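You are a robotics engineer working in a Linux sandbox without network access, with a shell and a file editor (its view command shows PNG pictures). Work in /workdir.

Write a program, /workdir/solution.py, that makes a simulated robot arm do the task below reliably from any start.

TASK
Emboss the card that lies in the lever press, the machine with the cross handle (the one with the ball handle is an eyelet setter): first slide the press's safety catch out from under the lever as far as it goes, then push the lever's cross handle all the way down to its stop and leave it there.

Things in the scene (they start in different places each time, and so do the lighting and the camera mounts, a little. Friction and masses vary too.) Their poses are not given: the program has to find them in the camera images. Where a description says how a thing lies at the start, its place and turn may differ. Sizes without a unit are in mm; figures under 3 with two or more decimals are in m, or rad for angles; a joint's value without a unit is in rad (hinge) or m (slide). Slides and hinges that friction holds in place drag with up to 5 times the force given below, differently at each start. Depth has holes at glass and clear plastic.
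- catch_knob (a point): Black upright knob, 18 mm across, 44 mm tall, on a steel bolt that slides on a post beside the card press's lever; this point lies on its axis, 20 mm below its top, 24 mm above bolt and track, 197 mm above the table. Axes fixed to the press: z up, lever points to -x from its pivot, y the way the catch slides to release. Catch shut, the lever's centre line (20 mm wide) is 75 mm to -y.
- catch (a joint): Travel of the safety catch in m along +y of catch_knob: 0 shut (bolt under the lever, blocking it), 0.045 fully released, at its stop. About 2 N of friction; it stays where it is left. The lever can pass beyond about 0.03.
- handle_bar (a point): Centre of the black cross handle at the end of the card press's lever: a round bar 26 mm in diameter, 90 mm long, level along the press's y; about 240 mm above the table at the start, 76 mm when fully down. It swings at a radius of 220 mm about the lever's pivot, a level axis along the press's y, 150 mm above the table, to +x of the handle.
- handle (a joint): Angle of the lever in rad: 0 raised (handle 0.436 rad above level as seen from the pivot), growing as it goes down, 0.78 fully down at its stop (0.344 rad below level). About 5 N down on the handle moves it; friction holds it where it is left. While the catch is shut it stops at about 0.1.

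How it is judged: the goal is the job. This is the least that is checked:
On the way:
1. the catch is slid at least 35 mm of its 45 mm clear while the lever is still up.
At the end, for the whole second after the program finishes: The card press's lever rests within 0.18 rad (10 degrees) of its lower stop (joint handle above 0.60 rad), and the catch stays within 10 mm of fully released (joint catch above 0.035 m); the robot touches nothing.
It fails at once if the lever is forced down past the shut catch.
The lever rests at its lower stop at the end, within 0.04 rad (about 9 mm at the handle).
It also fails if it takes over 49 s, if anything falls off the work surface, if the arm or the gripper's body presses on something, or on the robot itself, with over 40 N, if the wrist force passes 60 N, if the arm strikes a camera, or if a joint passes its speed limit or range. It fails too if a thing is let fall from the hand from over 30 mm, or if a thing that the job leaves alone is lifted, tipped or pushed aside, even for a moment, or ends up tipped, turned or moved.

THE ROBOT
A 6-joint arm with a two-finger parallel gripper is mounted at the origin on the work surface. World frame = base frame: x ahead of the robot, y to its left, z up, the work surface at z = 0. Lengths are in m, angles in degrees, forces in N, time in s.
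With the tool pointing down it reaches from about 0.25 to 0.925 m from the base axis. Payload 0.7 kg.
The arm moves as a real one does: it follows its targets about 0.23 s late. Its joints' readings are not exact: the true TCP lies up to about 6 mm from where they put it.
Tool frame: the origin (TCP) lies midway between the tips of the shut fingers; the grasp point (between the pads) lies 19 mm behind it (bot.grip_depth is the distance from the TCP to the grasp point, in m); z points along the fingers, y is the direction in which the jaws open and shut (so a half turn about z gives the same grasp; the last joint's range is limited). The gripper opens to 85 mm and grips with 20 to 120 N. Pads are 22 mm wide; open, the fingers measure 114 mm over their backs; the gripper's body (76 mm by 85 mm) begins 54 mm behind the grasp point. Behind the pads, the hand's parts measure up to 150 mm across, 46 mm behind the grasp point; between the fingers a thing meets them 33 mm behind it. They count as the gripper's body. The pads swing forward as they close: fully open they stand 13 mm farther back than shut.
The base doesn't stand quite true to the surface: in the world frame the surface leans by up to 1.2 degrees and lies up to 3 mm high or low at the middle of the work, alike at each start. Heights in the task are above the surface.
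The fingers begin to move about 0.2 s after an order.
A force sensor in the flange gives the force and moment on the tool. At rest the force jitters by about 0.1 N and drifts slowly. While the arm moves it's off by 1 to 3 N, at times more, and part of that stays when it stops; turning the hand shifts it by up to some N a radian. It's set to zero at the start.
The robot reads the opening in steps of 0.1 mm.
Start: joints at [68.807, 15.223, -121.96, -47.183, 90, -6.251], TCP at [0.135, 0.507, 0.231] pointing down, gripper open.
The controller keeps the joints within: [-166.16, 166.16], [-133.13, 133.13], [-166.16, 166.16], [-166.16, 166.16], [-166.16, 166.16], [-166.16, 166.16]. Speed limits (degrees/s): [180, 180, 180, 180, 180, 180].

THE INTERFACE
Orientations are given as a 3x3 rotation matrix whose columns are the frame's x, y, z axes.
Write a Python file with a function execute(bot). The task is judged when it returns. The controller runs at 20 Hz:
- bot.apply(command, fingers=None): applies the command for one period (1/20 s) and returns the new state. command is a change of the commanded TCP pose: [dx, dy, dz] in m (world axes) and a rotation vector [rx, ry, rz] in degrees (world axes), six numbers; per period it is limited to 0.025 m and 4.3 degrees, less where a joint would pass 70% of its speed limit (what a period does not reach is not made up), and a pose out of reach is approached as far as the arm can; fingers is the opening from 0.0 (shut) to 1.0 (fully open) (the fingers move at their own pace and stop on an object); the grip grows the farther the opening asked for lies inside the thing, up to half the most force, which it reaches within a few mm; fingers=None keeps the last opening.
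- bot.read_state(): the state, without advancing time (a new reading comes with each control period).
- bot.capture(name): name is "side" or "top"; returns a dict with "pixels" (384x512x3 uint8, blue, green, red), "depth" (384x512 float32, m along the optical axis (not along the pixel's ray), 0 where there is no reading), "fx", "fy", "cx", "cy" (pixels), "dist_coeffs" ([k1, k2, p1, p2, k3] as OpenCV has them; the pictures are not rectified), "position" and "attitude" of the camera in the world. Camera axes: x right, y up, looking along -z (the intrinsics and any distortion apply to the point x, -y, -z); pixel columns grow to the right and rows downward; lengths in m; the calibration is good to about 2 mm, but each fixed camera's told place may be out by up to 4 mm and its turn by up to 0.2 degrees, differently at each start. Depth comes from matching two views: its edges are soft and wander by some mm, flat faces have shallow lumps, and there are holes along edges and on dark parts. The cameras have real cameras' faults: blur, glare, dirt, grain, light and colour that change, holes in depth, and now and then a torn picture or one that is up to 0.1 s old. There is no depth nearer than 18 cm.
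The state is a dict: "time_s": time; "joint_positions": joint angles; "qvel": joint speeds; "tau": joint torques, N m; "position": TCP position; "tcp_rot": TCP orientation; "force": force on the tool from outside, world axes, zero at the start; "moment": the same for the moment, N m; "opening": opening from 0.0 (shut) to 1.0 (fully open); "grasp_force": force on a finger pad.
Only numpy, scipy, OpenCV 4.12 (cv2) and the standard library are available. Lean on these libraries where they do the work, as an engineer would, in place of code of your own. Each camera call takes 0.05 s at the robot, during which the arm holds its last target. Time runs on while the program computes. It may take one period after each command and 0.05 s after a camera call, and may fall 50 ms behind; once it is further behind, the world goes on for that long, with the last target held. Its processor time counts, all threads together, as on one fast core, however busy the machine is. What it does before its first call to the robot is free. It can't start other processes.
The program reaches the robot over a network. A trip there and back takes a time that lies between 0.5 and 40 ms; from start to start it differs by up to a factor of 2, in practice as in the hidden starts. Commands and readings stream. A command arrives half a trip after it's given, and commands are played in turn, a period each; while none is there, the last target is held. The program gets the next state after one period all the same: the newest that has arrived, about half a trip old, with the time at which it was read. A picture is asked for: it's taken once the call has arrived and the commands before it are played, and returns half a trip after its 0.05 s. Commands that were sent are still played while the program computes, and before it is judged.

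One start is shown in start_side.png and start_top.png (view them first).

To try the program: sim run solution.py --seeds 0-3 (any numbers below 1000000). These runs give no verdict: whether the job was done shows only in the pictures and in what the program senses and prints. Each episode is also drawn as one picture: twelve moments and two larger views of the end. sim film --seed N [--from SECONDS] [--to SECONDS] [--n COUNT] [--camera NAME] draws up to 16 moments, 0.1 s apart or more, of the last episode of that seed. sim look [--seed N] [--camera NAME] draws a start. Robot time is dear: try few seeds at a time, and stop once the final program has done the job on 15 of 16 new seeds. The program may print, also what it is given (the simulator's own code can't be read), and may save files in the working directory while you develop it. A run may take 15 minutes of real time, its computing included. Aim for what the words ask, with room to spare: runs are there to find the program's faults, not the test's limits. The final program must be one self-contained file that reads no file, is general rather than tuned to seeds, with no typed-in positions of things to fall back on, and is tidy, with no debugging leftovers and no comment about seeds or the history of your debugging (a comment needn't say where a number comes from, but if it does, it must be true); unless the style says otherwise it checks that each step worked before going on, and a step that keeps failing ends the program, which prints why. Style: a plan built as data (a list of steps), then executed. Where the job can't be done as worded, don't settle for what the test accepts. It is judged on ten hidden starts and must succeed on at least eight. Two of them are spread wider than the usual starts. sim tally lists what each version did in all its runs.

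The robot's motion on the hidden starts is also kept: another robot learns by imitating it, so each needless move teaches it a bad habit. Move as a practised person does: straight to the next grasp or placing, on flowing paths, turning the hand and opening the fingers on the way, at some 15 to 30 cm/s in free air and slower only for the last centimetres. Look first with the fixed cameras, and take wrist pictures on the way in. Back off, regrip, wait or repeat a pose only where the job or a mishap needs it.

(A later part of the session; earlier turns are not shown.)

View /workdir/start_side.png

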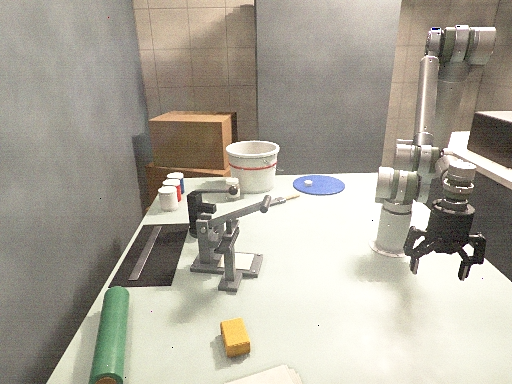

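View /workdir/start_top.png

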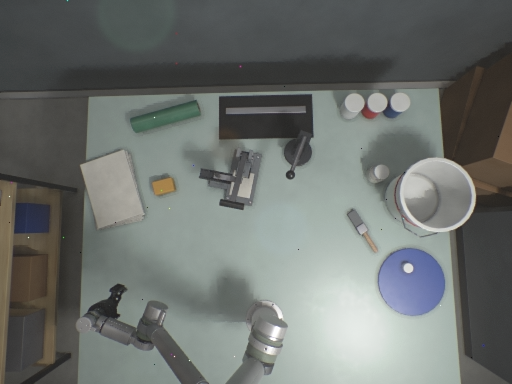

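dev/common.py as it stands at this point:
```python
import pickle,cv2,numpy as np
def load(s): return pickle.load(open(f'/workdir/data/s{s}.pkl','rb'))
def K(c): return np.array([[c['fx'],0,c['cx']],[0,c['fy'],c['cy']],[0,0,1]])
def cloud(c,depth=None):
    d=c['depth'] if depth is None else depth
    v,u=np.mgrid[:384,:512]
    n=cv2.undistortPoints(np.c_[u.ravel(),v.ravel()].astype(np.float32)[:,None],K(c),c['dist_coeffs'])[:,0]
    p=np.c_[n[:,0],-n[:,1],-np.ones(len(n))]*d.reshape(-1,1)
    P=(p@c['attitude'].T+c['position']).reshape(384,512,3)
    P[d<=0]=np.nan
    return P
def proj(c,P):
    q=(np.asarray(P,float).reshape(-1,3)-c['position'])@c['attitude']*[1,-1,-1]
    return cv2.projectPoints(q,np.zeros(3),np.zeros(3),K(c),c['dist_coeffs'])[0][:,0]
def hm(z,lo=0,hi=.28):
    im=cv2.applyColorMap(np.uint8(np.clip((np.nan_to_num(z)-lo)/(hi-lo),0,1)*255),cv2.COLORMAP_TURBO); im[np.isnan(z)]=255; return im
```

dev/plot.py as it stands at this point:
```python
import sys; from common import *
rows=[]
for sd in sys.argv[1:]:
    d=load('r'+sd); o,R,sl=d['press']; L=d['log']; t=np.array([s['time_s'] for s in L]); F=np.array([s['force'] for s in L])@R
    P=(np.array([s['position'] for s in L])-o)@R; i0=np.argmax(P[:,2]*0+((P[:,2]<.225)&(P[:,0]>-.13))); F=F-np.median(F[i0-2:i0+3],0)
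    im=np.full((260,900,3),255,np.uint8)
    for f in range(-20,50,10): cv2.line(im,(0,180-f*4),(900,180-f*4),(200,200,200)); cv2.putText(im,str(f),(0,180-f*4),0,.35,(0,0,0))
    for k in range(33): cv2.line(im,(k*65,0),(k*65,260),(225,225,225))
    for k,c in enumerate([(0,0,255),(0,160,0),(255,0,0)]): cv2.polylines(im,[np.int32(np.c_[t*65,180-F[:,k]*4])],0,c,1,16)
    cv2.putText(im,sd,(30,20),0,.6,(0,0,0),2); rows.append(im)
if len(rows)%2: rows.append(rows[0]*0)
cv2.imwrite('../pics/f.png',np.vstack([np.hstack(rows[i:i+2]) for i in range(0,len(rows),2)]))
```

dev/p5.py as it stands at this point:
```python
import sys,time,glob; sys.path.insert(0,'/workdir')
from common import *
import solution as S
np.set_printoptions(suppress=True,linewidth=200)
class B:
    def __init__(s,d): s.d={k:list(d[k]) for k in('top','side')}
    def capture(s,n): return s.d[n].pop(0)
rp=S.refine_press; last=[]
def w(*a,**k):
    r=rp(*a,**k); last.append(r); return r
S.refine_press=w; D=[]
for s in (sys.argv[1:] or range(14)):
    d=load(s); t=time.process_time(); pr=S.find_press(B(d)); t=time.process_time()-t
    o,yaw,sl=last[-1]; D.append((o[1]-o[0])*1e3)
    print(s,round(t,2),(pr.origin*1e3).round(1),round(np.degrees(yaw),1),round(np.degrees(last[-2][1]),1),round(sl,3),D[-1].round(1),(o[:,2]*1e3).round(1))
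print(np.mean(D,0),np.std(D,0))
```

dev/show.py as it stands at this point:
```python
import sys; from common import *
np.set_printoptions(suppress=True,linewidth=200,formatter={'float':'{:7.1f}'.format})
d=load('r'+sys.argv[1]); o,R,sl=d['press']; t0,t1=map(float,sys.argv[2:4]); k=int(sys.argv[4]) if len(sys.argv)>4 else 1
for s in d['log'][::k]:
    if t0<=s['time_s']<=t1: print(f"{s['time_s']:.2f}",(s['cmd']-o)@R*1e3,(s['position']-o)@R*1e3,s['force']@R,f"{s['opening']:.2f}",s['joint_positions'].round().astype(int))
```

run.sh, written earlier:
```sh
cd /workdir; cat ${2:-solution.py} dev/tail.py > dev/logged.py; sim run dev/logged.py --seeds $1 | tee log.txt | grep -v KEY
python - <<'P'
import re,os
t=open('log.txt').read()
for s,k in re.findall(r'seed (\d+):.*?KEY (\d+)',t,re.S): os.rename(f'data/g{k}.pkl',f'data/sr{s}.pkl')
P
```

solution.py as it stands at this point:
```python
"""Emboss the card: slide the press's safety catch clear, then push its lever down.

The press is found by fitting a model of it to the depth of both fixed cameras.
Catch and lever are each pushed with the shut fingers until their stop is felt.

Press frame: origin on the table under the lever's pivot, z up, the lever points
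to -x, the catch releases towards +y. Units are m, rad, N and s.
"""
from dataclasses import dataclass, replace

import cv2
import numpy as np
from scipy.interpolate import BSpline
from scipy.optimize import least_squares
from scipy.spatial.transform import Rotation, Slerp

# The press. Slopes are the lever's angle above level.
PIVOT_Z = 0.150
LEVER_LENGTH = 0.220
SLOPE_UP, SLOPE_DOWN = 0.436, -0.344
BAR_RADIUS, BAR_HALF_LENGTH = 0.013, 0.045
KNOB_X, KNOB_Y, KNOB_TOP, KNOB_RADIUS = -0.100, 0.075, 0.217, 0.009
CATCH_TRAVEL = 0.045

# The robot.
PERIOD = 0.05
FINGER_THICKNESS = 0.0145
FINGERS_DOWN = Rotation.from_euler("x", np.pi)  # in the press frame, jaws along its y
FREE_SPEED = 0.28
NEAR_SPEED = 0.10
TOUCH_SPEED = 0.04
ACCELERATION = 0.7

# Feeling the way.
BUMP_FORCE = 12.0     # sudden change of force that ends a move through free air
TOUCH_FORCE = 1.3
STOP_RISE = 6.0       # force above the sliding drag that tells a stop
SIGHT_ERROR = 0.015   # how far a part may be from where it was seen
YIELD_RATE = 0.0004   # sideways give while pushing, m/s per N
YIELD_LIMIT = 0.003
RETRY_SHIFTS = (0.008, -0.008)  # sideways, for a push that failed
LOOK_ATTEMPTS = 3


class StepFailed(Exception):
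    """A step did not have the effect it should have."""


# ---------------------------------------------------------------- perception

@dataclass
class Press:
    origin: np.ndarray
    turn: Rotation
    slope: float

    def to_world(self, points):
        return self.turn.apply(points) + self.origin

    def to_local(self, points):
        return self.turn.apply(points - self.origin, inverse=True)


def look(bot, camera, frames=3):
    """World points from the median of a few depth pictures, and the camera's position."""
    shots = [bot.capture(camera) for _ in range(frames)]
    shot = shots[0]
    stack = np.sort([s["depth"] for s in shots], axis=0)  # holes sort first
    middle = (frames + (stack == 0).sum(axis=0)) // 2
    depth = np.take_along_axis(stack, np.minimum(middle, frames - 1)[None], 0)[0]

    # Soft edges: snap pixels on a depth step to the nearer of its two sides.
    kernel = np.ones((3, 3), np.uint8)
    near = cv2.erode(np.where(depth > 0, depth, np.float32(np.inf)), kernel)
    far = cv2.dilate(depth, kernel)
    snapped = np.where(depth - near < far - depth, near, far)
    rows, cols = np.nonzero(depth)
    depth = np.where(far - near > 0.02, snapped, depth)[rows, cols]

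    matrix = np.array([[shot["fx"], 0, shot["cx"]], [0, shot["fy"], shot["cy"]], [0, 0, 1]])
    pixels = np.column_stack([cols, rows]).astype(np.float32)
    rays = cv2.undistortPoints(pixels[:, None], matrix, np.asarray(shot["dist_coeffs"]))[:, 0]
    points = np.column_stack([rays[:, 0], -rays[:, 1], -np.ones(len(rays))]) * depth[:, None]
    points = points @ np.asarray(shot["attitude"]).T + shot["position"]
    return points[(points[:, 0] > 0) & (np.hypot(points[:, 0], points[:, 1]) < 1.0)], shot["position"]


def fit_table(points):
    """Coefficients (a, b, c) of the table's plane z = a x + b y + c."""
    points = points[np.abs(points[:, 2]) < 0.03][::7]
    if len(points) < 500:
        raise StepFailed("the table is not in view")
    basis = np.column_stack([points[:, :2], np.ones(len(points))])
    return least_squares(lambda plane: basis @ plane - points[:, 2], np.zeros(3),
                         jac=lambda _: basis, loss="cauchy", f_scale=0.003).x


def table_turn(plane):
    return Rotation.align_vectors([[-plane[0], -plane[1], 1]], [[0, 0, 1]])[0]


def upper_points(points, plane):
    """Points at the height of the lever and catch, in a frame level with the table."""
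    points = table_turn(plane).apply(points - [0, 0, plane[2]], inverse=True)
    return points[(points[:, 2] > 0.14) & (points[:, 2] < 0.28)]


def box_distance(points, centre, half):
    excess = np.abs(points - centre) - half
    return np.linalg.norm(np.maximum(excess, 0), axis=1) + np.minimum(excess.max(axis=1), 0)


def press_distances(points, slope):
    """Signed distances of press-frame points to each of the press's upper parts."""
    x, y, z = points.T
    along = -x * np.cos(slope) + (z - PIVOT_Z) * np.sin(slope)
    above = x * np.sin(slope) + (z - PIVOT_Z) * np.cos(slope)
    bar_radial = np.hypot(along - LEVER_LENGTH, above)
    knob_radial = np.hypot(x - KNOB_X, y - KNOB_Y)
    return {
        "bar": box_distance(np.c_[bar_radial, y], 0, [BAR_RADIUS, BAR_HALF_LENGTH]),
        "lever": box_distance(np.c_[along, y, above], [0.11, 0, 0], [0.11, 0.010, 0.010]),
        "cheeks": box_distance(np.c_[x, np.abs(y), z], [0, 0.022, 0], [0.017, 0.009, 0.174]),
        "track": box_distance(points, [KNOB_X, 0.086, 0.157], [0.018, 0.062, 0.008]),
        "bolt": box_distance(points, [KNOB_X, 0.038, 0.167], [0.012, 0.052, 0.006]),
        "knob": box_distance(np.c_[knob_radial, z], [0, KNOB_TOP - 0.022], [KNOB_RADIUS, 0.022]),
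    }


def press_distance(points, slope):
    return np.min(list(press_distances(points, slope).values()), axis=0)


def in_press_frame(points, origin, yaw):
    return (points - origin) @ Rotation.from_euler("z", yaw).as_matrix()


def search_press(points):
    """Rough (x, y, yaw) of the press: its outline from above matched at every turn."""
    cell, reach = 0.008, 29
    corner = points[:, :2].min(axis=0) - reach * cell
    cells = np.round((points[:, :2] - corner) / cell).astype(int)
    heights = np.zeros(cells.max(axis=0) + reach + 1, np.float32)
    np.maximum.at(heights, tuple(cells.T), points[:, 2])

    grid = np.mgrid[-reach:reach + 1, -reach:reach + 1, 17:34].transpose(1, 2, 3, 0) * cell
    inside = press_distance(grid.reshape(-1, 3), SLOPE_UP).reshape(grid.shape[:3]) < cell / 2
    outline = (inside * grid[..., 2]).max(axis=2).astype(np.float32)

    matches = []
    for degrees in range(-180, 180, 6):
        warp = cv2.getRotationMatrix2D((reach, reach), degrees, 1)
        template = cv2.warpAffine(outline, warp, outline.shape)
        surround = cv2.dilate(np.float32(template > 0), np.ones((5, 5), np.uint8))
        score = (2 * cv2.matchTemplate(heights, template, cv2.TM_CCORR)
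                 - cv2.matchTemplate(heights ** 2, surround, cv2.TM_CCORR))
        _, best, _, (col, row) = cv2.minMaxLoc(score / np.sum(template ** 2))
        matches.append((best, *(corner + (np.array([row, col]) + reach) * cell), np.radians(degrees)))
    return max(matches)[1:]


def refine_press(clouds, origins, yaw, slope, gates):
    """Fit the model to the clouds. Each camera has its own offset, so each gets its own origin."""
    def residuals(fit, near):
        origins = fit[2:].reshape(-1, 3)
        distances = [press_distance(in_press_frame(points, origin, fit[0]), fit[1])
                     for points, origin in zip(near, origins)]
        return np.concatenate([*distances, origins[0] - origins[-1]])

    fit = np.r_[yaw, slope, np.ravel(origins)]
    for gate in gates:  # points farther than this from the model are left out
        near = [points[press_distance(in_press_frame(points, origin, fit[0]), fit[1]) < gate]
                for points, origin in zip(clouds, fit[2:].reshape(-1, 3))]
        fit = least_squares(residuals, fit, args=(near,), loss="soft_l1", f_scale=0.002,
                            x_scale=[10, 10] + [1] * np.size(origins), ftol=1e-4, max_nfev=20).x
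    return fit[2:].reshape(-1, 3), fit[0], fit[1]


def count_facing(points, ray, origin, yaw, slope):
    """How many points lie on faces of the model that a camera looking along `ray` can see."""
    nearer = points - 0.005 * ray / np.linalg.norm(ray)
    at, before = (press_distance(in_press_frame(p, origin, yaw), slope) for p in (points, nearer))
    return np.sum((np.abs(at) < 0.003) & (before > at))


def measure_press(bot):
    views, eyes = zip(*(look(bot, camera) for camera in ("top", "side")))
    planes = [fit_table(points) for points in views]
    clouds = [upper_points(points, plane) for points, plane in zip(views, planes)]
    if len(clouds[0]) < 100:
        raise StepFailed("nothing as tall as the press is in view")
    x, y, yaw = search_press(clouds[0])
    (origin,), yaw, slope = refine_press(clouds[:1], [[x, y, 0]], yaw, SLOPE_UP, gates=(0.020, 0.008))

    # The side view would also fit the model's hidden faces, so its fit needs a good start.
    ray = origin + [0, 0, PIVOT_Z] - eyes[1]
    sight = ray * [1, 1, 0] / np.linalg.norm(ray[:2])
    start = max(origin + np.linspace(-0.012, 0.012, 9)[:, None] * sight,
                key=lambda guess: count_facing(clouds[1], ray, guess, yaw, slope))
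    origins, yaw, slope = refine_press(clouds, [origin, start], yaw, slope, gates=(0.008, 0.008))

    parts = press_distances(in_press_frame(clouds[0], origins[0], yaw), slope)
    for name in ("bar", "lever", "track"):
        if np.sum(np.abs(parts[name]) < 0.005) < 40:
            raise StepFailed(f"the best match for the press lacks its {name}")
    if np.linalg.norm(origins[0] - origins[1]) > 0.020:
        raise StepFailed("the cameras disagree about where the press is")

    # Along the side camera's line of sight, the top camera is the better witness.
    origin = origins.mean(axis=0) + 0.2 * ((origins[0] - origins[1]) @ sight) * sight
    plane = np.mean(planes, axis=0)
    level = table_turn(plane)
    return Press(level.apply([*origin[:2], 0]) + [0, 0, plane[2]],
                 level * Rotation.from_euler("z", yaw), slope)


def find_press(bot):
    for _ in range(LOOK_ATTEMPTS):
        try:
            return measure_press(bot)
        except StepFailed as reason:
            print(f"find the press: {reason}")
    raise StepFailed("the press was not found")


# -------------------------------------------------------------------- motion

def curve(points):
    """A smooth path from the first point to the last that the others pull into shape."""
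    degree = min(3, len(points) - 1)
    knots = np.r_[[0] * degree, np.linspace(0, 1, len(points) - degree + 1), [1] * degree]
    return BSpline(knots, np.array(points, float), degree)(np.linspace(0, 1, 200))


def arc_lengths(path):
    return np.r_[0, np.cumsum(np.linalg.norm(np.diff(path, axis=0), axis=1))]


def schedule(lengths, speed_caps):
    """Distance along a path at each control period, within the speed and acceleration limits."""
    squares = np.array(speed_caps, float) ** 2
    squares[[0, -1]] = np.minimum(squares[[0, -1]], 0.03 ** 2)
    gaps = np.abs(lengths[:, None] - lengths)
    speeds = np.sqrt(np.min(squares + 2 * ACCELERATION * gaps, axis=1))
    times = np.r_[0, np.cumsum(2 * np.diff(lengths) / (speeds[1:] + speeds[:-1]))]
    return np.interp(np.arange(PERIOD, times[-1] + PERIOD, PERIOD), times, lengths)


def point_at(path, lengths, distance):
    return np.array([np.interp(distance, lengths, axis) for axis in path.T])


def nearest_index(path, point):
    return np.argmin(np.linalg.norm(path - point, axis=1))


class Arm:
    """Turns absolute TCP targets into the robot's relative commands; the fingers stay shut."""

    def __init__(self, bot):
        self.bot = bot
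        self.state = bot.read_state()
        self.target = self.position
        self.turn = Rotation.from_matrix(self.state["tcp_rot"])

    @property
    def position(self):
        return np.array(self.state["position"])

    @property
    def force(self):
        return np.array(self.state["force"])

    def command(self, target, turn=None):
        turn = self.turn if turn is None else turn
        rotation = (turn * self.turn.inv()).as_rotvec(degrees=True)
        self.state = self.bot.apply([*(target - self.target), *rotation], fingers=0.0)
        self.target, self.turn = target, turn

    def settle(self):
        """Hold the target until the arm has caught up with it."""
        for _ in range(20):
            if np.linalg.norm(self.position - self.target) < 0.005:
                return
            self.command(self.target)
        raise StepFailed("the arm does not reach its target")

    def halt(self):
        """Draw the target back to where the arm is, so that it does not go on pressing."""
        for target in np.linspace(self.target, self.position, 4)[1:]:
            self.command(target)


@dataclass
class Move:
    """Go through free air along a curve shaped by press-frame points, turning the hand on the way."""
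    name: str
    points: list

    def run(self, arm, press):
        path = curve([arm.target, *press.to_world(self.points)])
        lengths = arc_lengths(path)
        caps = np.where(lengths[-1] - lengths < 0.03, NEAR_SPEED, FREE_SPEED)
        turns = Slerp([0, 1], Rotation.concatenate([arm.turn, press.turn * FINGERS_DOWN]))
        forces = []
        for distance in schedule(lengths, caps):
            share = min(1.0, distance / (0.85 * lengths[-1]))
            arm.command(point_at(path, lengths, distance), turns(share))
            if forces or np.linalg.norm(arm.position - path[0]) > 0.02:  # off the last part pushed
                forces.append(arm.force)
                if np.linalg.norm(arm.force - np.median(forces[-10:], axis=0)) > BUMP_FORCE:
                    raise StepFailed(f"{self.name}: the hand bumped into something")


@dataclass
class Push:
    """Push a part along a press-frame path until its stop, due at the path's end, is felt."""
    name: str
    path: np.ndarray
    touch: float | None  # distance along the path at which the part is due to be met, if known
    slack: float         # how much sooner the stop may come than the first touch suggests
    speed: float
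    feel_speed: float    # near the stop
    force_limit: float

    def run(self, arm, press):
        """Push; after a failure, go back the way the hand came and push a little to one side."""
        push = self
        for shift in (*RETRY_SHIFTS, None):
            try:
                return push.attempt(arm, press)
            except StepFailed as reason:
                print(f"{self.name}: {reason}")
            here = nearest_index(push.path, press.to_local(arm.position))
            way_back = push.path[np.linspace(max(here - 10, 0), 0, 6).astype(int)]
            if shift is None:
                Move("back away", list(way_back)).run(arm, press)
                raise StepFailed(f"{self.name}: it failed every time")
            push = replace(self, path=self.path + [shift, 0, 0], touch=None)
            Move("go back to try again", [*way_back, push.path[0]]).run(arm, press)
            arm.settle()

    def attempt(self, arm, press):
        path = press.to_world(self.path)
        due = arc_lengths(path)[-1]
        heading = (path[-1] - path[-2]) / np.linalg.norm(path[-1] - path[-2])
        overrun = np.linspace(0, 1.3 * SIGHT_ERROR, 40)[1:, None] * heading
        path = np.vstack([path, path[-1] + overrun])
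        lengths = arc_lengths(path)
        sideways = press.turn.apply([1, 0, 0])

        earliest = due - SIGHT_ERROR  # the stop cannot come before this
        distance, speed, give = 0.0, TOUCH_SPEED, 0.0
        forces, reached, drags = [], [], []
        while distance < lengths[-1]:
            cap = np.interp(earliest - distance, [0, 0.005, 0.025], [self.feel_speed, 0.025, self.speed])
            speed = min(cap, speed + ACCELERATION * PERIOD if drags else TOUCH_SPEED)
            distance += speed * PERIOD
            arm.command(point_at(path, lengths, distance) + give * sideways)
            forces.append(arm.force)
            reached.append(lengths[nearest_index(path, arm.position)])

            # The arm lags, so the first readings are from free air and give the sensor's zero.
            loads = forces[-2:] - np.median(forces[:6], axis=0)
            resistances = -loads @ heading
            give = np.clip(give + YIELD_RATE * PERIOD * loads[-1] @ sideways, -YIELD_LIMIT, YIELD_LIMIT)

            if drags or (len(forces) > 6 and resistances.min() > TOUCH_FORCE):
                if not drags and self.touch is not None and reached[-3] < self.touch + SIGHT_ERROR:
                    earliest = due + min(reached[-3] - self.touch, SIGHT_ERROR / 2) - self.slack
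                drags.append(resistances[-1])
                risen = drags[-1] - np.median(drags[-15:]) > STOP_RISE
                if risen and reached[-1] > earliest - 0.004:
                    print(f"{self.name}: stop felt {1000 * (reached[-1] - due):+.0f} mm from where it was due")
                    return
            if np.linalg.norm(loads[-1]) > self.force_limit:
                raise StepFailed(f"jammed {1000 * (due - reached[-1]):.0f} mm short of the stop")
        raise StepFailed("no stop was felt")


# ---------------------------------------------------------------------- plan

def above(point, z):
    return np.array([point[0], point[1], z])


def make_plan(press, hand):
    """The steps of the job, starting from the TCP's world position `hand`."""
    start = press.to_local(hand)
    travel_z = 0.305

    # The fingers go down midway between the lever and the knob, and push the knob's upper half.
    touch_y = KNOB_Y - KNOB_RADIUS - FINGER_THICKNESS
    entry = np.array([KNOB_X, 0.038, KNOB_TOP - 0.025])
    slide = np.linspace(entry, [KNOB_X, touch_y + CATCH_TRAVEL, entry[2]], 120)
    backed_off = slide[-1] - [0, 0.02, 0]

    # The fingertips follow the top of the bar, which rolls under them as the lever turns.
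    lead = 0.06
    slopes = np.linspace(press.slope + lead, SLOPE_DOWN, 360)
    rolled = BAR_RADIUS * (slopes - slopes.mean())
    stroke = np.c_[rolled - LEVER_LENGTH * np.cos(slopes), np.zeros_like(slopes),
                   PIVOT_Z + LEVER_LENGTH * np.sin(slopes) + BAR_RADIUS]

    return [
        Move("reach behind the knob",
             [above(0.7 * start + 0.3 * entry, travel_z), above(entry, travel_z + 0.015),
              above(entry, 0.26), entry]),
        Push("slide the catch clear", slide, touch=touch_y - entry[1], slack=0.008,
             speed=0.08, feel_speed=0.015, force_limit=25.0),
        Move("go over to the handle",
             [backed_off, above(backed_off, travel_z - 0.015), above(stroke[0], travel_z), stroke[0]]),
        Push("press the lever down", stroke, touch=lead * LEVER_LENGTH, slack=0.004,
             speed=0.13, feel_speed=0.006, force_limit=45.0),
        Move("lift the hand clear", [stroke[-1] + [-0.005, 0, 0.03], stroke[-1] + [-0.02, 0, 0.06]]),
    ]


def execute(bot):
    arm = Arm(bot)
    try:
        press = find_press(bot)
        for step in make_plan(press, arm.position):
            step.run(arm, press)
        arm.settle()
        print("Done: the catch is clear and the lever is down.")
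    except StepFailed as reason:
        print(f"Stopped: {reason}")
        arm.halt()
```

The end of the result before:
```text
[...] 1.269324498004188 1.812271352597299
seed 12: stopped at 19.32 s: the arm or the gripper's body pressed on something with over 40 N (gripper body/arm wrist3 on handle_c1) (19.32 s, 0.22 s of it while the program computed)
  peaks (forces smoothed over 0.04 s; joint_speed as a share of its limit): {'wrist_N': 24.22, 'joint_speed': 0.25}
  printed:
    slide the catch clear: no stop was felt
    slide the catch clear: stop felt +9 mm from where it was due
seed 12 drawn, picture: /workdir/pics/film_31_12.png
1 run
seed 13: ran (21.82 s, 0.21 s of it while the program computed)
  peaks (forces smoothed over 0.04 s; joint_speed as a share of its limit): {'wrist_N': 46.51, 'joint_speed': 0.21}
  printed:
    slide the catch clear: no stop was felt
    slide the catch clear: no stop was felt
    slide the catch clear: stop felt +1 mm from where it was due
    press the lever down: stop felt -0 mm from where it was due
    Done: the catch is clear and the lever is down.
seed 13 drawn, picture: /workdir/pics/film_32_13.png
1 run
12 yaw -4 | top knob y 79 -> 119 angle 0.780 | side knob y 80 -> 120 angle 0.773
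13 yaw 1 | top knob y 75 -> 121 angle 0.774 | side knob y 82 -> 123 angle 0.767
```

```bash
cd /workdir; python - <<'E'
s=open('solution.py').read()
a=s.index('''    def run(self, arm, press):
        """Push; after'''); b=s.index("    def attempt(")
s=s[:a]+'''    def run(self, arm, press):
        """Push. After a failure, go back the same way and try with the press's place corrected."""
        push = self
        for shift in (*RETRY_SHIFTS, None):
            try:
                return push.attempt(arm, press)
            except StepFailed as reason:
                print(f"{self.name}: {reason}")
            here = nearest_index(self.path, press.to_local(arm.position))
            way_back = self.path[np.linspace(max(here - 10, 0), 0, 6).astype(int)]
            if shift is None:
                Move("back away", list(way_back)).run(arm, press)
                arm.settle()
                raise StepFailed(f"{self.name}: it failed every time")
            Move("go back to try again", [*way_back, self.path[0] + [shift, 0, 0]]).run(arm, press)
            arm.settle()
            press.origin = press.to_world([shift, 0, 0])
            push = replace(self, touch=None)  # the part may have moved some of the way

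'''+s[b:]
s=s.replace("RETRY_SHIFTS = (0.008, -0.008)  # sideways, for a push that failed","RETRY_SHIFTS = (0.008, -0.016)  # successive corrections along the press's x after a failed push")
s=s.replace('''                    return
            if np.linalg''','''                    return
            elif self.touch is not None and reached[-1] > self.touch + 1.5 * SIGHT_ERROR:
                raise StepFailed("the fingers met nothing")
            if np.linalg''')
open('solution.py','w').write(s)
E
cp solution.py dev/inj.py; cat >> dev/inj.py <<'E'
_m=measure_press
def measure_press(bot):
    p=_m(bot); p.origin=p.to_world([-0.028,0,0]); return p
E
bash dev/run.sh 12 dev/inj.py; (cd dev; python endv.py 12); cat solution.py
```

```text
seed 12: ran (18.2 s, 0.22 s of it while the program computed)
  peaks (forces smoothed over 0.04 s; joint_speed as a share of its limit): {'wrist_N': 18.63, 'joint_speed': 0.25}
  printed:
    slide the catch clear: the fingers met nothing
    slide the catch clear: stop felt +9 mm from where it was due
    press the lever down: stop felt +10 mm from where it was due
    Done: the catch is clear and the lever is down.
seed 12 drawn, picture: /workdir/pics/film_33_12.png
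1 run
12 yaw -4 | top knob y 79 -> 120 angle 0.778 | side knob y 80 -> 123 angle 0.777
"""Emboss the card: slide the press's safety catch clear, then push its lever down.

The press is found by fitting a model of it to the depth of both fixed cameras.
Catch and lever are each pushed with the shut fingers until their stop is felt.

Press frame: origin on the table under the lever's pivot, z up, the lever points
to -x, the catch releases towards +y. Units are m, rad, N and s.
"""
from dataclasses import dataclass, replace

import cv2
import numpy as np
from scipy.interpolate import BSpline
from scipy.optimize import least_squares
from scipy.spatial.transform import Rotation, Slerp

# The press. Slopes are the lever's angle above level.
PIVOT_Z = 0.150
LEVER_LENGTH = 0.220
SLOPE_UP, SLOPE_DOWN = 0.436, -0.344
BAR_RADIUS, BAR_HALF_LENGTH = 0.013, 0.045
KNOB_X, KNOB_Y, KNOB_TOP, KNOB_RADIUS = -0.100, 0.075, 0.217, 0.009
CATCH_TRAVEL = 0.045

# The robot.
PERIOD = 0.05
FINGER_THICKNESS = 0.0145
FINGERS_DOWN = Rotation.from_euler("x", np.pi)  # in the press frame, jaws along its y
FREE_SPEED = 0.28
NEAR_SPEED = 0.10
TOUCH_SPEED = 0.04
ACCELERATION = 0.7

# Feeling the way.
BUMP_FORCE = 12.0     # sudden change of force that ends a move through free air
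TOUCH_FORCE = 1.3
STOP_RISE = 6.0       # force above the sliding drag that tells a stop
SIGHT_ERROR = 0.015   # how far a part may be from where it was seen
YIELD_RATE = 0.0004   # sideways give while pushing, m/s per N
YIELD_LIMIT = 0.003
RETRY_SHIFTS = (0.008, -0.016)  # successive corrections along the press's x after a failed push
LOOK_ATTEMPTS = 3


class StepFailed(Exception):
    """A step did not have the effect it should have."""


# ---------------------------------------------------------------- perception

@dataclass
class Press:
    origin: np.ndarray
    turn: Rotation
    slope: float

    def to_world(self, points):
        return self.turn.apply(points) + self.origin

    def to_local(self, points):
        return self.turn.apply(points - self.origin, inverse=True)


def look(bot, camera, frames=3):
    """World points from the median of a few depth pictures, and the camera's position."""
    shots = [bot.capture(camera) for _ in range(frames)]
    shot = shots[0]
    stack = np.sort([s["depth"] for s in shots], axis=0)  # holes sort first
    middle = (frames + (stack == 0).sum(axis=0)) // 2
    depth = np.take_along_axis(stack, np.minimum(middle, frames - 1)[None], 0)[0]

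    # Soft edges: snap pixels on a depth step to the nearer of its two sides.
    kernel = np.ones((3, 3), np.uint8)
    near = cv2.erode(np.where(depth > 0, depth, np.float32(np.inf)), kernel)
    far = cv2.dilate(depth, kernel)
    snapped = np.where(depth - near < far - depth, near, far)
    rows, cols = np.nonzero(depth)
    depth = np.where(far - near > 0.02, snapped, depth)[rows, cols]

    matrix = np.array([[shot["fx"], 0, shot["cx"]], [0, shot["fy"], shot["cy"]], [0, 0, 1]])
    pixels = np.column_stack([cols, rows]).astype(np.float32)
    rays = cv2.undistortPoints(pixels[:, None], matrix, np.asarray(shot["dist_coeffs"]))[:, 0]
    points = np.column_stack([rays[:, 0], -rays[:, 1], -np.ones(len(rays))]) * depth[:, None]
    points = points @ np.asarray(shot["attitude"]).T + shot["position"]
    return points[(points[:, 0] > 0) & (np.hypot(points[:, 0], points[:, 1]) < 1.0)], shot["position"]


def fit_table(points):
    """Coefficients (a, b, c) of the table's plane z = a x + b y + c."""
    points = points[np.abs(points[:, 2]) < 0.03][::7]
    if len(points) < 500:
        raise StepFailed("the table is not in view")
    basis = np.column_stack([points[:, :2], np.ones(len(points))])
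    return least_squares(lambda plane: basis @ plane - points[:, 2], np.zeros(3),
                         jac=lambda _: basis, loss="cauchy", f_scale=0.003).x


def table_turn(plane):
    return Rotation.align_vectors([[-plane[0], -plane[1], 1]], [[0, 0, 1]])[0]


def upper_points(points, plane):
    """Points at the height of the lever and catch, in a frame level with the table."""
    points = table_turn(plane).apply(points - [0, 0, plane[2]], inverse=True)
    return points[(points[:, 2] > 0.14) & (points[:, 2] < 0.28)]


def box_distance(points, centre, half):
    excess = np.abs(points - centre) - half
    return np.linalg.norm(np.maximum(excess, 0), axis=1) + np.minimum(excess.max(axis=1), 0)


def press_distances(points, slope):
    """Signed distances of press-frame points to each of the press's upper parts."""
    x, y, z = points.T
    along = -x * np.cos(slope) + (z - PIVOT_Z) * np.sin(slope)
    above = x * np.sin(slope) + (z - PIVOT_Z) * np.cos(slope)
    bar_radial = np.hypot(along - LEVER_LENGTH, above)
    knob_radial = np.hypot(x - KNOB_X, y - KNOB_Y)
    return {
        "bar": box_distance(np.c_[bar_radial, y], 0, [BAR_RADIUS, BAR_HALF_LENGTH]),
        "lever": box_distance(np.c_[along, y, above], [0.11, 0, 0], [0.11, 0.010, 0.010]),
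        "cheeks": box_distance(np.c_[x, np.abs(y), z], [0, 0.022, 0], [0.017, 0.009, 0.174]),
        "track": box_distance(points, [KNOB_X, 0.086, 0.157], [0.018, 0.062, 0.008]),
        "bolt": box_distance(points, [KNOB_X, 0.038, 0.167], [0.012, 0.052, 0.006]),
        "knob": box_distance(np.c_[knob_radial, z], [0, KNOB_TOP - 0.022], [KNOB_RADIUS, 0.022]),
    }


def press_distance(points, slope):
    return np.min(list(press_distances(points, slope).values()), axis=0)


def in_press_frame(points, origin, yaw):
    return (points - origin) @ Rotation.from_euler("z", yaw).as_matrix()


def search_press(points):
    """Rough (x, y, yaw) of the press: its outline from above matched at every turn."""
    cell, reach = 0.008, 29
    corner = points[:, :2].min(axis=0) - reach * cell
    cells = np.round((points[:, :2] - corner) / cell).astype(int)
    heights = np.zeros(cells.max(axis=0) + reach + 1, np.float32)
    np.maximum.at(heights, tuple(cells.T), points[:, 2])

    grid = np.mgrid[-reach:reach + 1, -reach:reach + 1, 17:34].transpose(1, 2, 3, 0) * cell
    inside = press_distance(grid.reshape(-1, 3), SLOPE_UP).reshape(grid.shape[:3]) < cell / 2
    outline = (inside * grid[..., 2]).max(axis=2).astype(np.float32)

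    matches = []
    for degrees in range(-180, 180, 6):
        warp = cv2.getRotationMatrix2D((reach, reach), degrees, 1)
        template = cv2.warpAffine(outline, warp, outline.shape)
        surround = cv2.dilate(np.float32(template > 0), np.ones((5, 5), np.uint8))
        score = (2 * cv2.matchTemplate(heights, template, cv2.TM_CCORR)
                 - cv2.matchTemplate(heights ** 2, surround, cv2.TM_CCORR))
        _, best, _, (col, row) = cv2.minMaxLoc(score / np.sum(template ** 2))
        matches.append((best, *(corner + (np.array([row, col]) + reach) * cell), np.radians(degrees)))
    return max(matches)[1:]


def refine_press(clouds, origins, yaw, slope, gates):
    """Fit the model to the clouds. Each camera has its own offset, so each gets its own origin."""
    def residuals(fit, near):
        origins = fit[2:].reshape(-1, 3)
        distances = [press_distance(in_press_frame(points, origin, fit[0]), fit[1])
                     for points, origin in zip(near, origins)]
        return np.concatenate([*distances, origins[0] - origins[-1]])

    fit = np.r_[yaw, slope, np.ravel(origins)]
    for gate in gates:  # points farther than this from the model are left out
        near = [points[press_distance(in_press_frame(points, origin, fit[0]), fit[1]) < gate]
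                for points, origin in zip(clouds, fit[2:].reshape(-1, 3))]
        fit = least_squares(residuals, fit, args=(near,), loss="soft_l1", f_scale=0.002,
                            x_scale=[10, 10] + [1] * np.size(origins), ftol=1e-4, max_nfev=20).x
    return fit[2:].reshape(-1, 3), fit[0], fit[1]


def count_facing(points, ray, origin, yaw, slope):
    """How many points lie on faces of the model that a camera looking along `ray` can see."""
    nearer = points - 0.005 * ray / np.linalg.norm(ray)
    at, before = (press_distance(in_press_frame(p, origin, yaw), slope) for p in (points, nearer))
    return np.sum((np.abs(at) < 0.003) & (before > at))


def measure_press(bot):
    views, eyes = zip(*(look(bot, camera) for camera in ("top", "side")))
    planes = [fit_table(points) for points in views]
    clouds = [upper_points(points, plane) for points, plane in zip(views, planes)]
    if len(clouds[0]) < 100:
        raise StepFailed("nothing as tall as the press is in view")
    x, y, yaw = search_press(clouds[0])
    (origin,), yaw, slope = refine_press(clouds[:1], [[x, y, 0]], yaw, SLOPE_UP, gates=(0.020, 0.008))

    # The side view would also fit the model's hidden faces, so its fit needs a good start.
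    ray = origin + [0, 0, PIVOT_Z] - eyes[1]
    sight = ray * [1, 1, 0] / np.linalg.norm(ray[:2])
    start = max(origin + np.linspace(-0.012, 0.012, 9)[:, None] * sight,
                key=lambda guess: count_facing(clouds[1], ray, guess, yaw, slope))
    origins, yaw, slope = refine_press(clouds, [origin, start], yaw, slope, gates=(0.008, 0.008))

    parts = press_distances(in_press_frame(clouds[0], origins[0], yaw), slope)
    for name in ("bar", "lever", "track"):
        if np.sum(np.abs(parts[name]) < 0.005) < 40:
            raise StepFailed(f"the best match for the press lacks its {name}")
    if np.linalg.norm(origins[0] - origins[1]) > 0.020:
        raise StepFailed("the cameras disagree about where the press is")

    # Along the side camera's line of sight, the top camera is the better witness.
    origin = origins.mean(axis=0) + 0.2 * ((origins[0] - origins[1]) @ sight) * sight
    plane = np.mean(planes, axis=0)
    level = table_turn(plane)
    return Press(level.apply([*origin[:2], 0]) + [0, 0, plane[2]],
                 level * Rotation.from_euler("z", yaw), slope)


def find_press(bot):
    for _ in range(LOOK_ATTEMPTS):
        try:
            return measure_press(bot)
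        except StepFailed as reason:
            print(f"find the press: {reason}")
    raise StepFailed("the press was not found")


# -------------------------------------------------------------------- motion

def curve(points):
    """A smooth path from the first point to the last that the others pull into shape."""
    degree = min(3, len(points) - 1)
    knots = np.r_[[0] * degree, np.linspace(0, 1, len(points) - degree + 1), [1] * degree]
    return BSpline(knots, np.array(points, float), degree)(np.linspace(0, 1, 200))


def arc_lengths(path):
    return np.r_[0, np.cumsum(np.linalg.norm(np.diff(path, axis=0), axis=1))]


def schedule(lengths, speed_caps):
    """Distance along a path at each control period, within the speed and acceleration limits."""
    squares = np.array(speed_caps, float) ** 2
    squares[[0, -1]] = np.minimum(squares[[0, -1]], 0.03 ** 2)
    gaps = np.abs(lengths[:, None] - lengths)
    speeds = np.sqrt(np.min(squares + 2 * ACCELERATION * gaps, axis=1))
    times = np.r_[0, np.cumsum(2 * np.diff(lengths) / (speeds[1:] + speeds[:-1]))]
    return np.interp(np.arange(PERIOD, times[-1] + PERIOD, PERIOD), times, lengths)


def point_at(path, lengths, distance):
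    return np.array([np.interp(distance, lengths, axis) for axis in path.T])


def nearest_index(path, point):
    return np.argmin(np.linalg.norm(path - point, axis=1))


class Arm:
    """Turns absolute TCP targets into the robot's relative commands; the fingers stay shut."""

    def __init__(self, bot):
        self.bot = bot
        self.state = bot.read_state()
        self.target = self.position
        self.turn = Rotation.from_matrix(self.state["tcp_rot"])

    @property
    def position(self):
        return np.array(self.state["position"])

    @property
    def force(self):
        return np.array(self.state["force"])

    def command(self, target, turn=None):
        turn = self.turn if turn is None else turn
        rotation = (turn * self.turn.inv()).as_rotvec(degrees=True)
        self.state = self.bot.apply([*(target - self.target), *rotation], fingers=0.0)
        self.target, self.turn = target, turn

    def settle(self):
        """Hold the target until the arm has caught up with it."""
        for _ in range(20):
            if np.linalg.norm(self.position - self.target) < 0.005:
                return
            self.command(self.target)
        raise StepFailed("the arm does not reach its target")

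    def halt(self):
        """Draw the target back to where the arm is, so that it does not go on pressing."""
        for target in np.linspace(self.target, self.position, 4)[1:]:
            self.command(target)


@dataclass
class Move:
    """Go through free air along a curve shaped by press-frame points, turning the hand on the way."""
    name: str
    points: list

    def run(self, arm, press):
        path = curve([arm.target, *press.to_world(self.points)])
        lengths = arc_lengths(path)
        caps = np.where(lengths[-1] - lengths < 0.03, NEAR_SPEED, FREE_SPEED)
        turns = Slerp([0, 1], Rotation.concatenate([arm.turn, press.turn * FINGERS_DOWN]))
        forces = []
        for distance in schedule(lengths, caps):
            share = min(1.0, distance / (0.85 * lengths[-1]))
            arm.command(point_at(path, lengths, distance), turns(share))
            if forces or np.linalg.norm(arm.position - path[0]) > 0.02:  # off the last part pushed
                forces.append(arm.force)
                if np.linalg.norm(arm.force - np.median(forces[-10:], axis=0)) > BUMP_FORCE:
                    raise StepFailed(f"{self.name}: the hand bumped into something")


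@dataclass
class Push:
    """Push a part along a press-frame path until its stop, due at the path's end, is felt."""
    name: str
    path: np.ndarray
    touch: float | None  # distance along the path at which the part is due to be met, if known
    slack: float         # how much sooner the stop may come than the first touch suggests
    speed: float
    feel_speed: float    # near the stop
    force_limit: float

    def run(self, arm, press):
        """Push. After a failure, go back the same way and try with the press's place corrected."""
        push = self
        for shift in (*RETRY_SHIFTS, None):
            try:
                return push.attempt(arm, press)
            except StepFailed as reason:
                print(f"{self.name}: {reason}")
            here = nearest_index(self.path, press.to_local(arm.position))
            way_back = self.path[np.linspace(max(here - 10, 0), 0, 6).astype(int)]
            if shift is None:
                Move("back away", list(way_back)).run(arm, press)
                arm.settle()
                raise StepFailed(f"{self.name}: it failed every time")
            Move("go back to try again", [*way_back, self.path[0] + [shift, 0, 0]]).run(arm, press)
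            arm.settle()
            press.origin = press.to_world([shift, 0, 0])
            push = replace(self, touch=None)  # the part may have moved some of the way

    def attempt(self, arm, press):
        path = press.to_world(self.path)
        due = arc_lengths(path)[-1]
        heading = (path[-1] - path[-2]) / np.linalg.norm(path[-1] - path[-2])
        overrun = np.linspace(0, 1.3 * SIGHT_ERROR, 40)[1:, None] * heading
        path = np.vstack([path, path[-1] + overrun])
        lengths = arc_lengths(path)
        sideways = press.turn.apply([1, 0, 0])

        earliest = due - SIGHT_ERROR  # the stop cannot come before this
        distance, speed, give = 0.0, TOUCH_SPEED, 0.0
        forces, reached, drags = [], [], []
        while distance < lengths[-1]:
            cap = np.interp(earliest - distance, [0, 0.005, 0.025], [self.feel_speed, 0.025, self.speed])
            speed = min(cap, speed + ACCELERATION * PERIOD if drags else TOUCH_SPEED)
            distance += speed * PERIOD
            arm.command(point_at(path, lengths, distance) + give * sideways)
            forces.append(arm.force)
            reached.append(lengths[nearest_index(path, arm.position)])

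            # The arm lags, so the first readings are from free air and give the sensor's zero.
            loads = forces[-2:] - np.median(forces[:6], axis=0)
            resistances = -loads @ heading
            give = np.clip(give + YIELD_RATE * PERIOD * loads[-1] @ sideways, -YIELD_LIMIT, YIELD_LIMIT)

            if drags or (len(forces) > 6 and resistances.min() > TOUCH_FORCE):
                if not drags and self.touch is not None and reached[-3] < self.touch + SIGHT_ERROR:
                    earliest = due + min(reached[-3] - self.touch, SIGHT_ERROR / 2) - self.slack
                drags.append(resistances[-1])
                risen = drags[-1] - np.median(drags[-15:]) > STOP_RISE
                if risen and reached[-1] > earliest - 0.004:
                    print(f"{self.name}: stop felt {1000 * (reached[-1] - due):+.0f} mm from where it was due")
                    return
            elif self.touch is not None and reached[-1] > self.touch + 1.5 * SIGHT_ERROR:
                raise StepFailed("the fingers met nothing")
            if np.linalg.norm(loads[-1]) > self.force_limit:
                raise StepFailed(f"jammed {1000 * (due - reached[-1]):.0f} mm short of the stop")
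        raise StepFailed("no stop was felt")


# ---------------------------------------------------------------------- plan

def above(point, z):
    return np.array([point[0], point[1], z])


def make_plan(press, hand):
    """The steps of the job, starting from the TCP's world position `hand`."""
    start = press.to_local(hand)
    travel_z = 0.305

    # The fingers go down midway between the lever and the knob, and push the knob's upper half.
    touch_y = KNOB_Y - KNOB_RADIUS - FINGER_THICKNESS
    entry = np.array([KNOB_X, 0.038, KNOB_TOP - 0.025])
    slide = np.linspace(entry, [KNOB_X, touch_y + CATCH_TRAVEL, entry[2]], 120)
    backed_off = slide[-1] - [0, 0.02, 0]

    # The fingertips follow the top of the bar, which rolls under them as the lever turns.
    lead = 0.06
    slopes = np.linspace(press.slope + lead, SLOPE_DOWN, 360)
    rolled = BAR_RADIUS * (slopes - slopes.mean())
    stroke = np.c_[rolled - LEVER_LENGTH * np.cos(slopes), np.zeros_like(slopes),
                   PIVOT_Z + LEVER_LENGTH * np.sin(slopes) + BAR_RADIUS]

    return [
        Move("reach behind the knob",
             [above(0.7 * start + 0.3 * entry, travel_z), above(entry, travel_z + 0.015),
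              above(entry, 0.26), entry]),
        Push("slide the catch clear", slide, touch=touch_y - entry[1], slack=0.008,
             speed=0.08, feel_speed=0.015, force_limit=25.0),
        Move("go over to the handle",
             [backed_off, above(backed_off, travel_z - 0.015), above(stroke[0], travel_z), stroke[0]]),
        Push("press the lever down", stroke, touch=lead * LEVER_LENGTH, slack=0.004,
             speed=0.13, feel_speed=0.006, force_limit=45.0),
        Move("lift the hand clear", [stroke[-1] + [-0.005, 0, 0.03], stroke[-1] + [-0.02, 0, 0.06]]),
    ]


def execute(bot):
    arm = Arm(bot)
    try:
        press = find_press(bot)
        for step in make_plan(press, arm.position):
            step.run(arm, press)
        arm.settle()
        print("Done: the catch is clear and the lever is down.")
    except StepFailed as reason:
        print(f"Stopped: {reason}")
        arm.halt()
```

```bash
cd /workdir; python - <<'E'
s=open('solution.py').read()
a=s.index("        caps = np.where(lengths[-1]"); b=s.index("            if forces or np")
s=s[:a]+'''        turn = press.turn * FINGERS_DOWN
        turns = Slerp([0, 1], Rotation.concatenate([arm.turn, turn]))
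        turn_length = 0.85 * lengths[-1]
        turn_time = (turn * arm.turn.inv()).magnitude() / TURN_SPEED
        speed = turn_length / max(turn_length / FREE_SPEED, turn_time)
        caps = np.where(lengths[-1] - lengths < 0.03, NEAR_SPEED, speed)
        forces = []
        for distance in schedule(lengths, caps):
            arm.command(point_at(path, lengths, distance), turns(min(1.0, distance / turn_length)))
'''+s[b:]
s=s.replace("ACCELERATION = 0.7\n","TURN_SPEED = 1.2\nACCELERATION = 0.7\n")
s=s.replace("    above = x * np.sin","    across = x * np.sin").replace("LEVER_LENGTH, above)","LEVER_LENGTH, across)").replace("np.c_[along, y, above]","np.c_[along, y, across]")
s=s.replace("  # the stop cannot come before this","  # the soonest that the stop is expected")
open('solution.py','w').write(s)
E
cd dev; python - <<'E'
import sys; sys.path.insert(0,'/workdir')
from common import *
import solution as S
Ro=S.Rotation; st0=load(0)['state']
class Bot:
    def __init__(s): s.s=dict(st0); s.tr=[]; s.mx=0; s.ml=0
    def read_state(s): return s.s
    def apply(s,c,fingers=None):
        s.s=dict(s.s,position=s.s['position']+c[:3],tcp_rot=Ro.from_rotvec(c[3:],degrees=True).as_matrix()@s.s['tcp_rot']); s.tr.append(s.s); s.mx=max(s.mx,np.linalg.norm(c[3:])); s.ml=max(s.ml,np.linalg.norm(c[:3])); return s.s
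H=np.array([[sx*hx,sy*hy,-z] for z,hx,hy in[(0,.011,.008),(.008,.014,.0145),(.02,.014,.0145),(.04,.014,.016),(.045,.02,.032),(.073,.038,.05),(.095,.038,.065)] for sx in(-1,0,1) for sy in(-1,0,1)])
W=[]
for x in(.52,.62,.75):
 for y in(-.36,0,.36):
  for yaw in(-65,-35,0,35,65):
    p=S.Press(np.array([x,y,0]),Ro.from_euler('z',yaw,degrees=True),.436); b=Bot(); a=S.Arm(b); pl=S.make_plan(p,a.position); r=[]
    for i in(0,2):
        if i: a.target=p.to_world(pl[1].path[-1]); b.s=dict(b.s,position=a.target)
        b.tr=[]; pl[i].run(a,p); P=np.array([t['position'] for t in b.tr]); 
        for k in range(1,len(P)): P[k]=P[k-1]+(P[k]-P[k-1])*.35   # lag
        q=p.to_local(np.vstack([H@t['tcp_rot'].T+c for t,c in zip(b.tr,P)])); D=S.press_distances(q,.436)
        r+=[D['bar'].min(),D['lever'].min(),D['knob'].min() if not i else 1]
    W.append(r+[-b.mx/1e3,-b.ml])
print(np.min(W,0).round(4)*1e3)
E
cd ..; sim run solution.py --seeds 100-107
```

```text
[  35.    12.9   12.5   17.2   21.2 1000.    -3.4  -14. ]
seed 100: ran (16.55 s, 0.24 s of it while the program computed)
  peaks (forces smoothed over 0.04 s; joint_speed as a share of its limit): {'wrist_N': 19.47, 'joint_speed': 0.19}
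  printed:
    slide the catch clear: stop felt +2 mm from where it was due
    press the lever down: the fingers met nothing
    press the lever down: stop felt -1 mm from where it was due
    Done: the catch is clear and the lever is down.
seed 101: ran (13.52 s, 0.28 s of it while the program computed)
  peaks (forces smoothed over 0.04 s; joint_speed as a share of its limit): {'wrist_N': 26.56, 'joint_speed': 0.21}
  printed:
    slide the catch clear: stop felt +2 mm from where it was due
    press the lever down: stop felt +7 mm from where it was due
    Done: the catch is clear and the lever is down.
seed 102: ran (12.82 s, 0.28 s of it while the program computed)
  peaks (forces smoothed over 0.04 s; joint_speed as a share of its limit): {'wrist_N': 26.7, 'joint_speed': 0.18}
  printed:
    slide the catch clear: stop felt +1 mm from where it was due
    press the lever down: stop felt +7 mm from where it was due
    Done: the catch is clear and the lever is down.
seed 103: ran (13.27 s, 0.22 s of it while the program computed)
  peaks (forces smoothed over 0.04 s; joint_speed as a share of its limit): {'wrist_N': 22.59, 'joint_speed': 0.26}
  printed:
    slide the catch clear: stop felt -1 mm from where it was due
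    press the lever down: stop felt +1 mm from where it was due
    Done: the catch is clear and the lever is down.
seed 104: ran (12.31 s, 0.27 s of it while the program computed)
  peaks (forces smoothed over 0.04 s; joint_speed as a share of its limit): {'wrist_N': 24.29, 'joint_speed': 0.19}
  printed:
    slide the catch clear: stop felt -1 mm from where it was due
    press the lever down: stop felt +4 mm from where it was due
    Done: the catch is clear and the lever is down.
seed 105: ran (12.11 s, 0.24 s of it while the program computed)
  peaks (forces smoothed over 0.04 s; joint_speed as a share of its limit): {'wrist_N': 24.66, 'joint_speed': 0.19}
  printed:
    slide the catch clear: stop felt -3 mm from where it was due
    press the lever down: stop felt -0 mm from where it was due
    Done: the catch is clear and the lever is down.
seed 106: ran (12.84 s, 0.21 s of it while the program computed)
  peaks (forces smoothed over 0.04 s; joint_speed as a share of its limit): {'wrist_N': 21.97, 'joint_speed': 0.21}
  printed:
    slide the catch clear: stop felt +2 mm from where it was due
    press the lever down: stop felt +4 mm from where it was due
    Done: the catch is clear and the lever is down.
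seed 107: ran (16.76 s, 0.29 s of it while the program computed)
  peaks (forces smoothed over 0.04 s; joint_speed as a share of its limit): {'wrist_N': 25.74, 'joint_speed': 0.19}
  printed:
    slide the catch clear: stop felt +5 mm from where it was due
    press the lever down: the fingers met nothing
    press the lever down: stop felt -1 mm from where it was due
    Done: the catch is clear and the lever is down.
seed 100 drawn, picture: /workdir/pics/film_41_100.png
seed 101 drawn, picture: /workdir/pics/film_41_101.png
seed 102 drawn, picture: /workdir/pics/film_41_102.png
seed 103 drawn, picture: /workdir/pics/film_41_103.png
seed 104 drawn, picture: /workdir/pics/film_41_104.png
seed 105 drawn, picture: /workdir/pics/film_41_105.png
seed 106 drawn, picture: /workdir/pics/film_41_106.png
seed 107 drawn, picture: /workdir/pics/film_41_107.png
8 run
```

```bash
cd /workdir; bash dev/run.sh 100,107; cd dev; python plot.py 100 107; python p5.py r100 r107; python show.py 100 6.0 8.2
```

View /workdir/pics/f.png

```text
seed 100: ran (17.01 s, 0.23 s of it while the program computed)
  peaks (forces smoothed over 0.04 s; joint_speed as a share of its limit): {'wrist_N': 21.41, 'joint_speed': 0.19}
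  printed:
    slide the catch clear: stop felt +2 mm from where it was due
    press the lever down: the fingers met nothing
    press the lever down: stop felt -1 mm from where it was due
    Done: the catch is clear and the lever is down.
seed 107: ran (17.14 s, 0.28 s of it while the program computed)
  peaks (forces smoothed over 0.04 s; joint_speed as a share of its limit): {'wrist_N': 25.55, 'joint_speed': 0.19}
  printed:
    slide the catch clear: stop felt +5 mm from where it was due
    press the lever down: the fingers met nothing
    press the lever down: stop felt -1 mm from where it was due
    Done: the catch is clear and the lever is down.
seed 100 drawn, picture: /workdir/pics/film_43_100.png
seed 107 drawn, picture: /workdir/pics/film_43_107.png
2 run
r100 0.84 [659.9  82.1  -8.3] -16.1 -15.1 0.476 [-1.   5.2 -0.6] [-0.3 -1. ]
r107 1.05 [618.1 162.7  -6.4] -7.4 -8.8 0.48 [ 3.7  5.8 -2.4] [-0.8 -3.2]
[ 1.35515916  5.48726675 -1.52012719] [2.3056793  0.27374964 0.88964675]
6.01 [ -135.8    51.0   277.2] [ -113.1    81.9   223.7] [   -3.4     0.9     0.3] 0.00 [  13   26 -107  -42   90   29]
6.06 [ -144.6    43.0   284.4] [ -115.6    77.5   234.7] [   -3.0     1.5     1.1] 0.00 [  13   24 -107  -40   90   29]
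6.11 [ -153.2    35.0   289.4] [ -119.2    72.7   246.0] [   -3.1     0.9     0.8] 0.00 [  12   23 -107  -39   90   28]
6.16 [ -161.0    27.9   292.5] [ -124.2    67.2   256.8] [   -4.0     1.4     0.7] 0.00 [  12   21 -108  -38   90   28]
6.21 [ -167.8    21.7   294.0] [ -130.4    60.9   266.6] [   -3.6     2.2     1.1] 0.00 [  12   20 -108  -37   90   28]
6.26 [ -173.3    16.6   294.3] [ -137.3    54.1   275.0] [   -3.5     1.5     0.7] 0.00 [  12   18 -109  -36   90   28]
6.31 [ -177.6    12.7   293.8] [ -144.7    47.1   281.8] [   -4.0     2.0     1.7] 0.00 [  11   16 -110  -35   90   27]
6.36 [ -181.2     9.4   292.7] [ -151.9    40.3   286.9] [   -3.4     1.6     1.0] 0.00 [  11   15 -111  -35   90   27]
6.41 [ -184.6     6.3   290.9] [ -158.6    34.0   290.4] [   -4.4     1.5     0.8] 0.00 [  11   14 -112  -35   90   27]
6.46 [ -187.6     3.5   288.0] [ -164.6    28.4   292.6] [   -4.1     2.0     0.5] 0.00 [  11   12 -113  -35   90   27]
6.51 [ -189.9     1.4   284.1] [ -170.1    23.4   293.3] [   -3.9     1.3     1.2] 0.00 [  10   12 -114  -35   90   26]
6.56 [ -191.1     0.3   279.7] [ -175.4    18.9   292.6] [   -4.2     1.0     0.8] 0.00 [  10   11 -115  -35   90   26]
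6.61 [ -191.4     0.0   276.4] [ -179.6    15.1   291.4] [   -4.1     1.1     1.1] 0.00 [  10   10 -116  -35   90   26]
6.66 [ -191.4    -0.0   275.3] [ -182.9    12.0   289.4] [   -3.2     1.9     1.1] 0.00 [  10   10 -117  -36   90   26]
6.71 [ -192.5     0.0   273.7] [ -185.7     9.2   286.6] [   -4.1     1.3     0.6] 0.00 [  10   10 -118  -36   90   26]
6.76 [ -193.6    -0.0   272.0] [ -187.8     6.7   283.4] [   -4.4     0.9     0.1] 0.00 [  10   10 -118  -37   90   26]
6.81 [ -194.7    -0.0   270.3] [ -189.4     4.9   280.4] [   -4.6     1.0    -0.3] 0.00 [  10   10 -119  -37   90   25]
6.86 [ -195.7    -0.0   268.6] [ -190.5     3.5   278.2] [   -4.0     1.8     0.4] 0.00 [   9   10 -119  -38   90   25]
6.91 [ -196.8    -0.0   266.9] [ -191.6     2.6   276.4] [   -4.2     1.6     0.4] 0.00 [   9   10 -120  -38   90   25]
6.96 [ -197.8     0.0   265.2] [ -192.6     1.9   274.8] [   -3.8     1.5     0.5] 0.00 [   9   10 -120  -39   90   25]
7.01 [ -198.8    -0.0   263.4] [ -193.6     1.4   273.3] [   -3.8     1.8     0.7] 0.00 [   9   10 -121  -39   90   25]
7.06 [ -199.8    -0.0   261.7] [ -194.6     0.9   271.8] [   -3.8     1.1     0.3] 0.00 [   9   10 -121  -40   90   25]
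7.11 [ -200.8    -0.0   260.0] [ -195.5     0.5   270.5] [   -3.5     1.2     0.5] 0.00 [   9   10 -121  -40   90   25]
7.16 [ -201.7    -0.0   258.2] [ -196.4     0.0   269.2] [   -4.0     1.3     0.3] 0.00 [   9   10 -121  -40   90   25]
7.21 [ -202.7    -0.0   256.5] [ -197.2    -0.4   267.8] [   -3.8     1.2     0.5] 0.00 [   9   10 -122  -41   90   26]
7.26 [ -203.6    -0.0   254.7] [ -198.0    -0.7   266.0] [   -3.8     1.1     0.3] 0.00 [   9   10 -122  -41   90   26]
7.31 [ -204.5    -0.0   252.9] [ -198.8    -1.1   263.9] [   -4.1     1.1     0.8] 0.00 [   9   10 -122  -41   90   26]
7.36 [ -205.4    -0.0   251.1] [ -199.6    -1.5   261.7] [   -4.3     1.4     0.6] 0.00 [   9   10 -123  -42   90   26]
7.41 [ -206.3    -0.0   249.3] [ -200.4    -1.7   259.6] [   -4.3     1.4     0.1] 0.00 [   9   10 -123  -42   90   26]
7.46 [ -207.2     0.0   247.5] [ -201.5    -1.5   257.5] [   -4.1     1.2     0.0] 0.00 [   9   10 -123  -42   90   26]
7.51 [ -208.0    -0.0   245.7] [ -202.6    -1.3   255.5] [   -3.6     1.7     0.7] 0.00 [  10   10 -124  -43   90   26]
7.56 [ -208.9     0.0   243.9] [ -203.7    -1.0   253.6] [   -4.0     1.8     0.6] 0.00 [  10   11 -124  -43   90   26]
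7.61 [ -209.7    -0.0   242.1] [ -204.8    -0.7   251.7] [   -3.8     1.1     0.7] 0.00 [  10   11 -124  -44   90   26]
7.66 [ -210.5    -0.0   240.3] [ -205.8    -0.4   249.8] [   -4.1     1.2     0.7] 0.00 [  10   11 -124  -44   90   26]
7.71 [ -211.3    -0.0   238.4] [ -206.8    -0.2   248.0] [   -3.9     1.5     0.4] 0.00 [  10   11 -125  -44   90   26]
7.76 [ -212.1    -0.0   236.6] [ -207.8    -0.0   246.1] [   -3.7     1.2     0.1] 0.00 [  10   11 -125  -45   90   26]
7.81 [ -212.8    -0.0   234.7] [ -208.7     0.1   244.3] [   -4.0     1.4     0.5] 0.00 [  10   11 -125  -45   90   26]
7.86 [ -213.6    -0.0   232.9] [ -209.6     0.2   242.4] [   -3.9     0.8     0.3] 0.00 [  10   11 -125  -46   90   26]
7.91 [ -212.6     0.0   235.1] [ -210.0     0.3   241.0] [   -7.4    -2.6     7.4] 0.00 [  10   11 -126  -46   90   26]
7.96 [ -211.0     0.0   238.8] [ -210.8     0.2   239.4] [   -5.5    -1.3     5.9] 0.00 [  10   11 -126  -46   90   26]
8.01 [ -208.6    -0.0   244.2] [ -211.5     0.2   237.9] [   -5.2    -0.9     4.9] 0.00 [  10   12 -126  -47   90   26]
8.06 [ -205.6     0.0   250.7] [ -211.8     0.2   237.1] [   -4.9     0.2     3.8] 0.00 [  10   12 -126  -47   90   26]
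8.11 [ -203.0    -0.0   255.9] [ -211.9     0.1   237.1] [   -4.0     0.2     4.9] 0.00 [  10   12 -126  -47   90   26]
8.16 [ -200.6    -0.0   260.2] [ -212.1     0.1   237.1] [   -3.6     1.5     1.3] 0.00 [  10   12 -126  -46   90   26]
```

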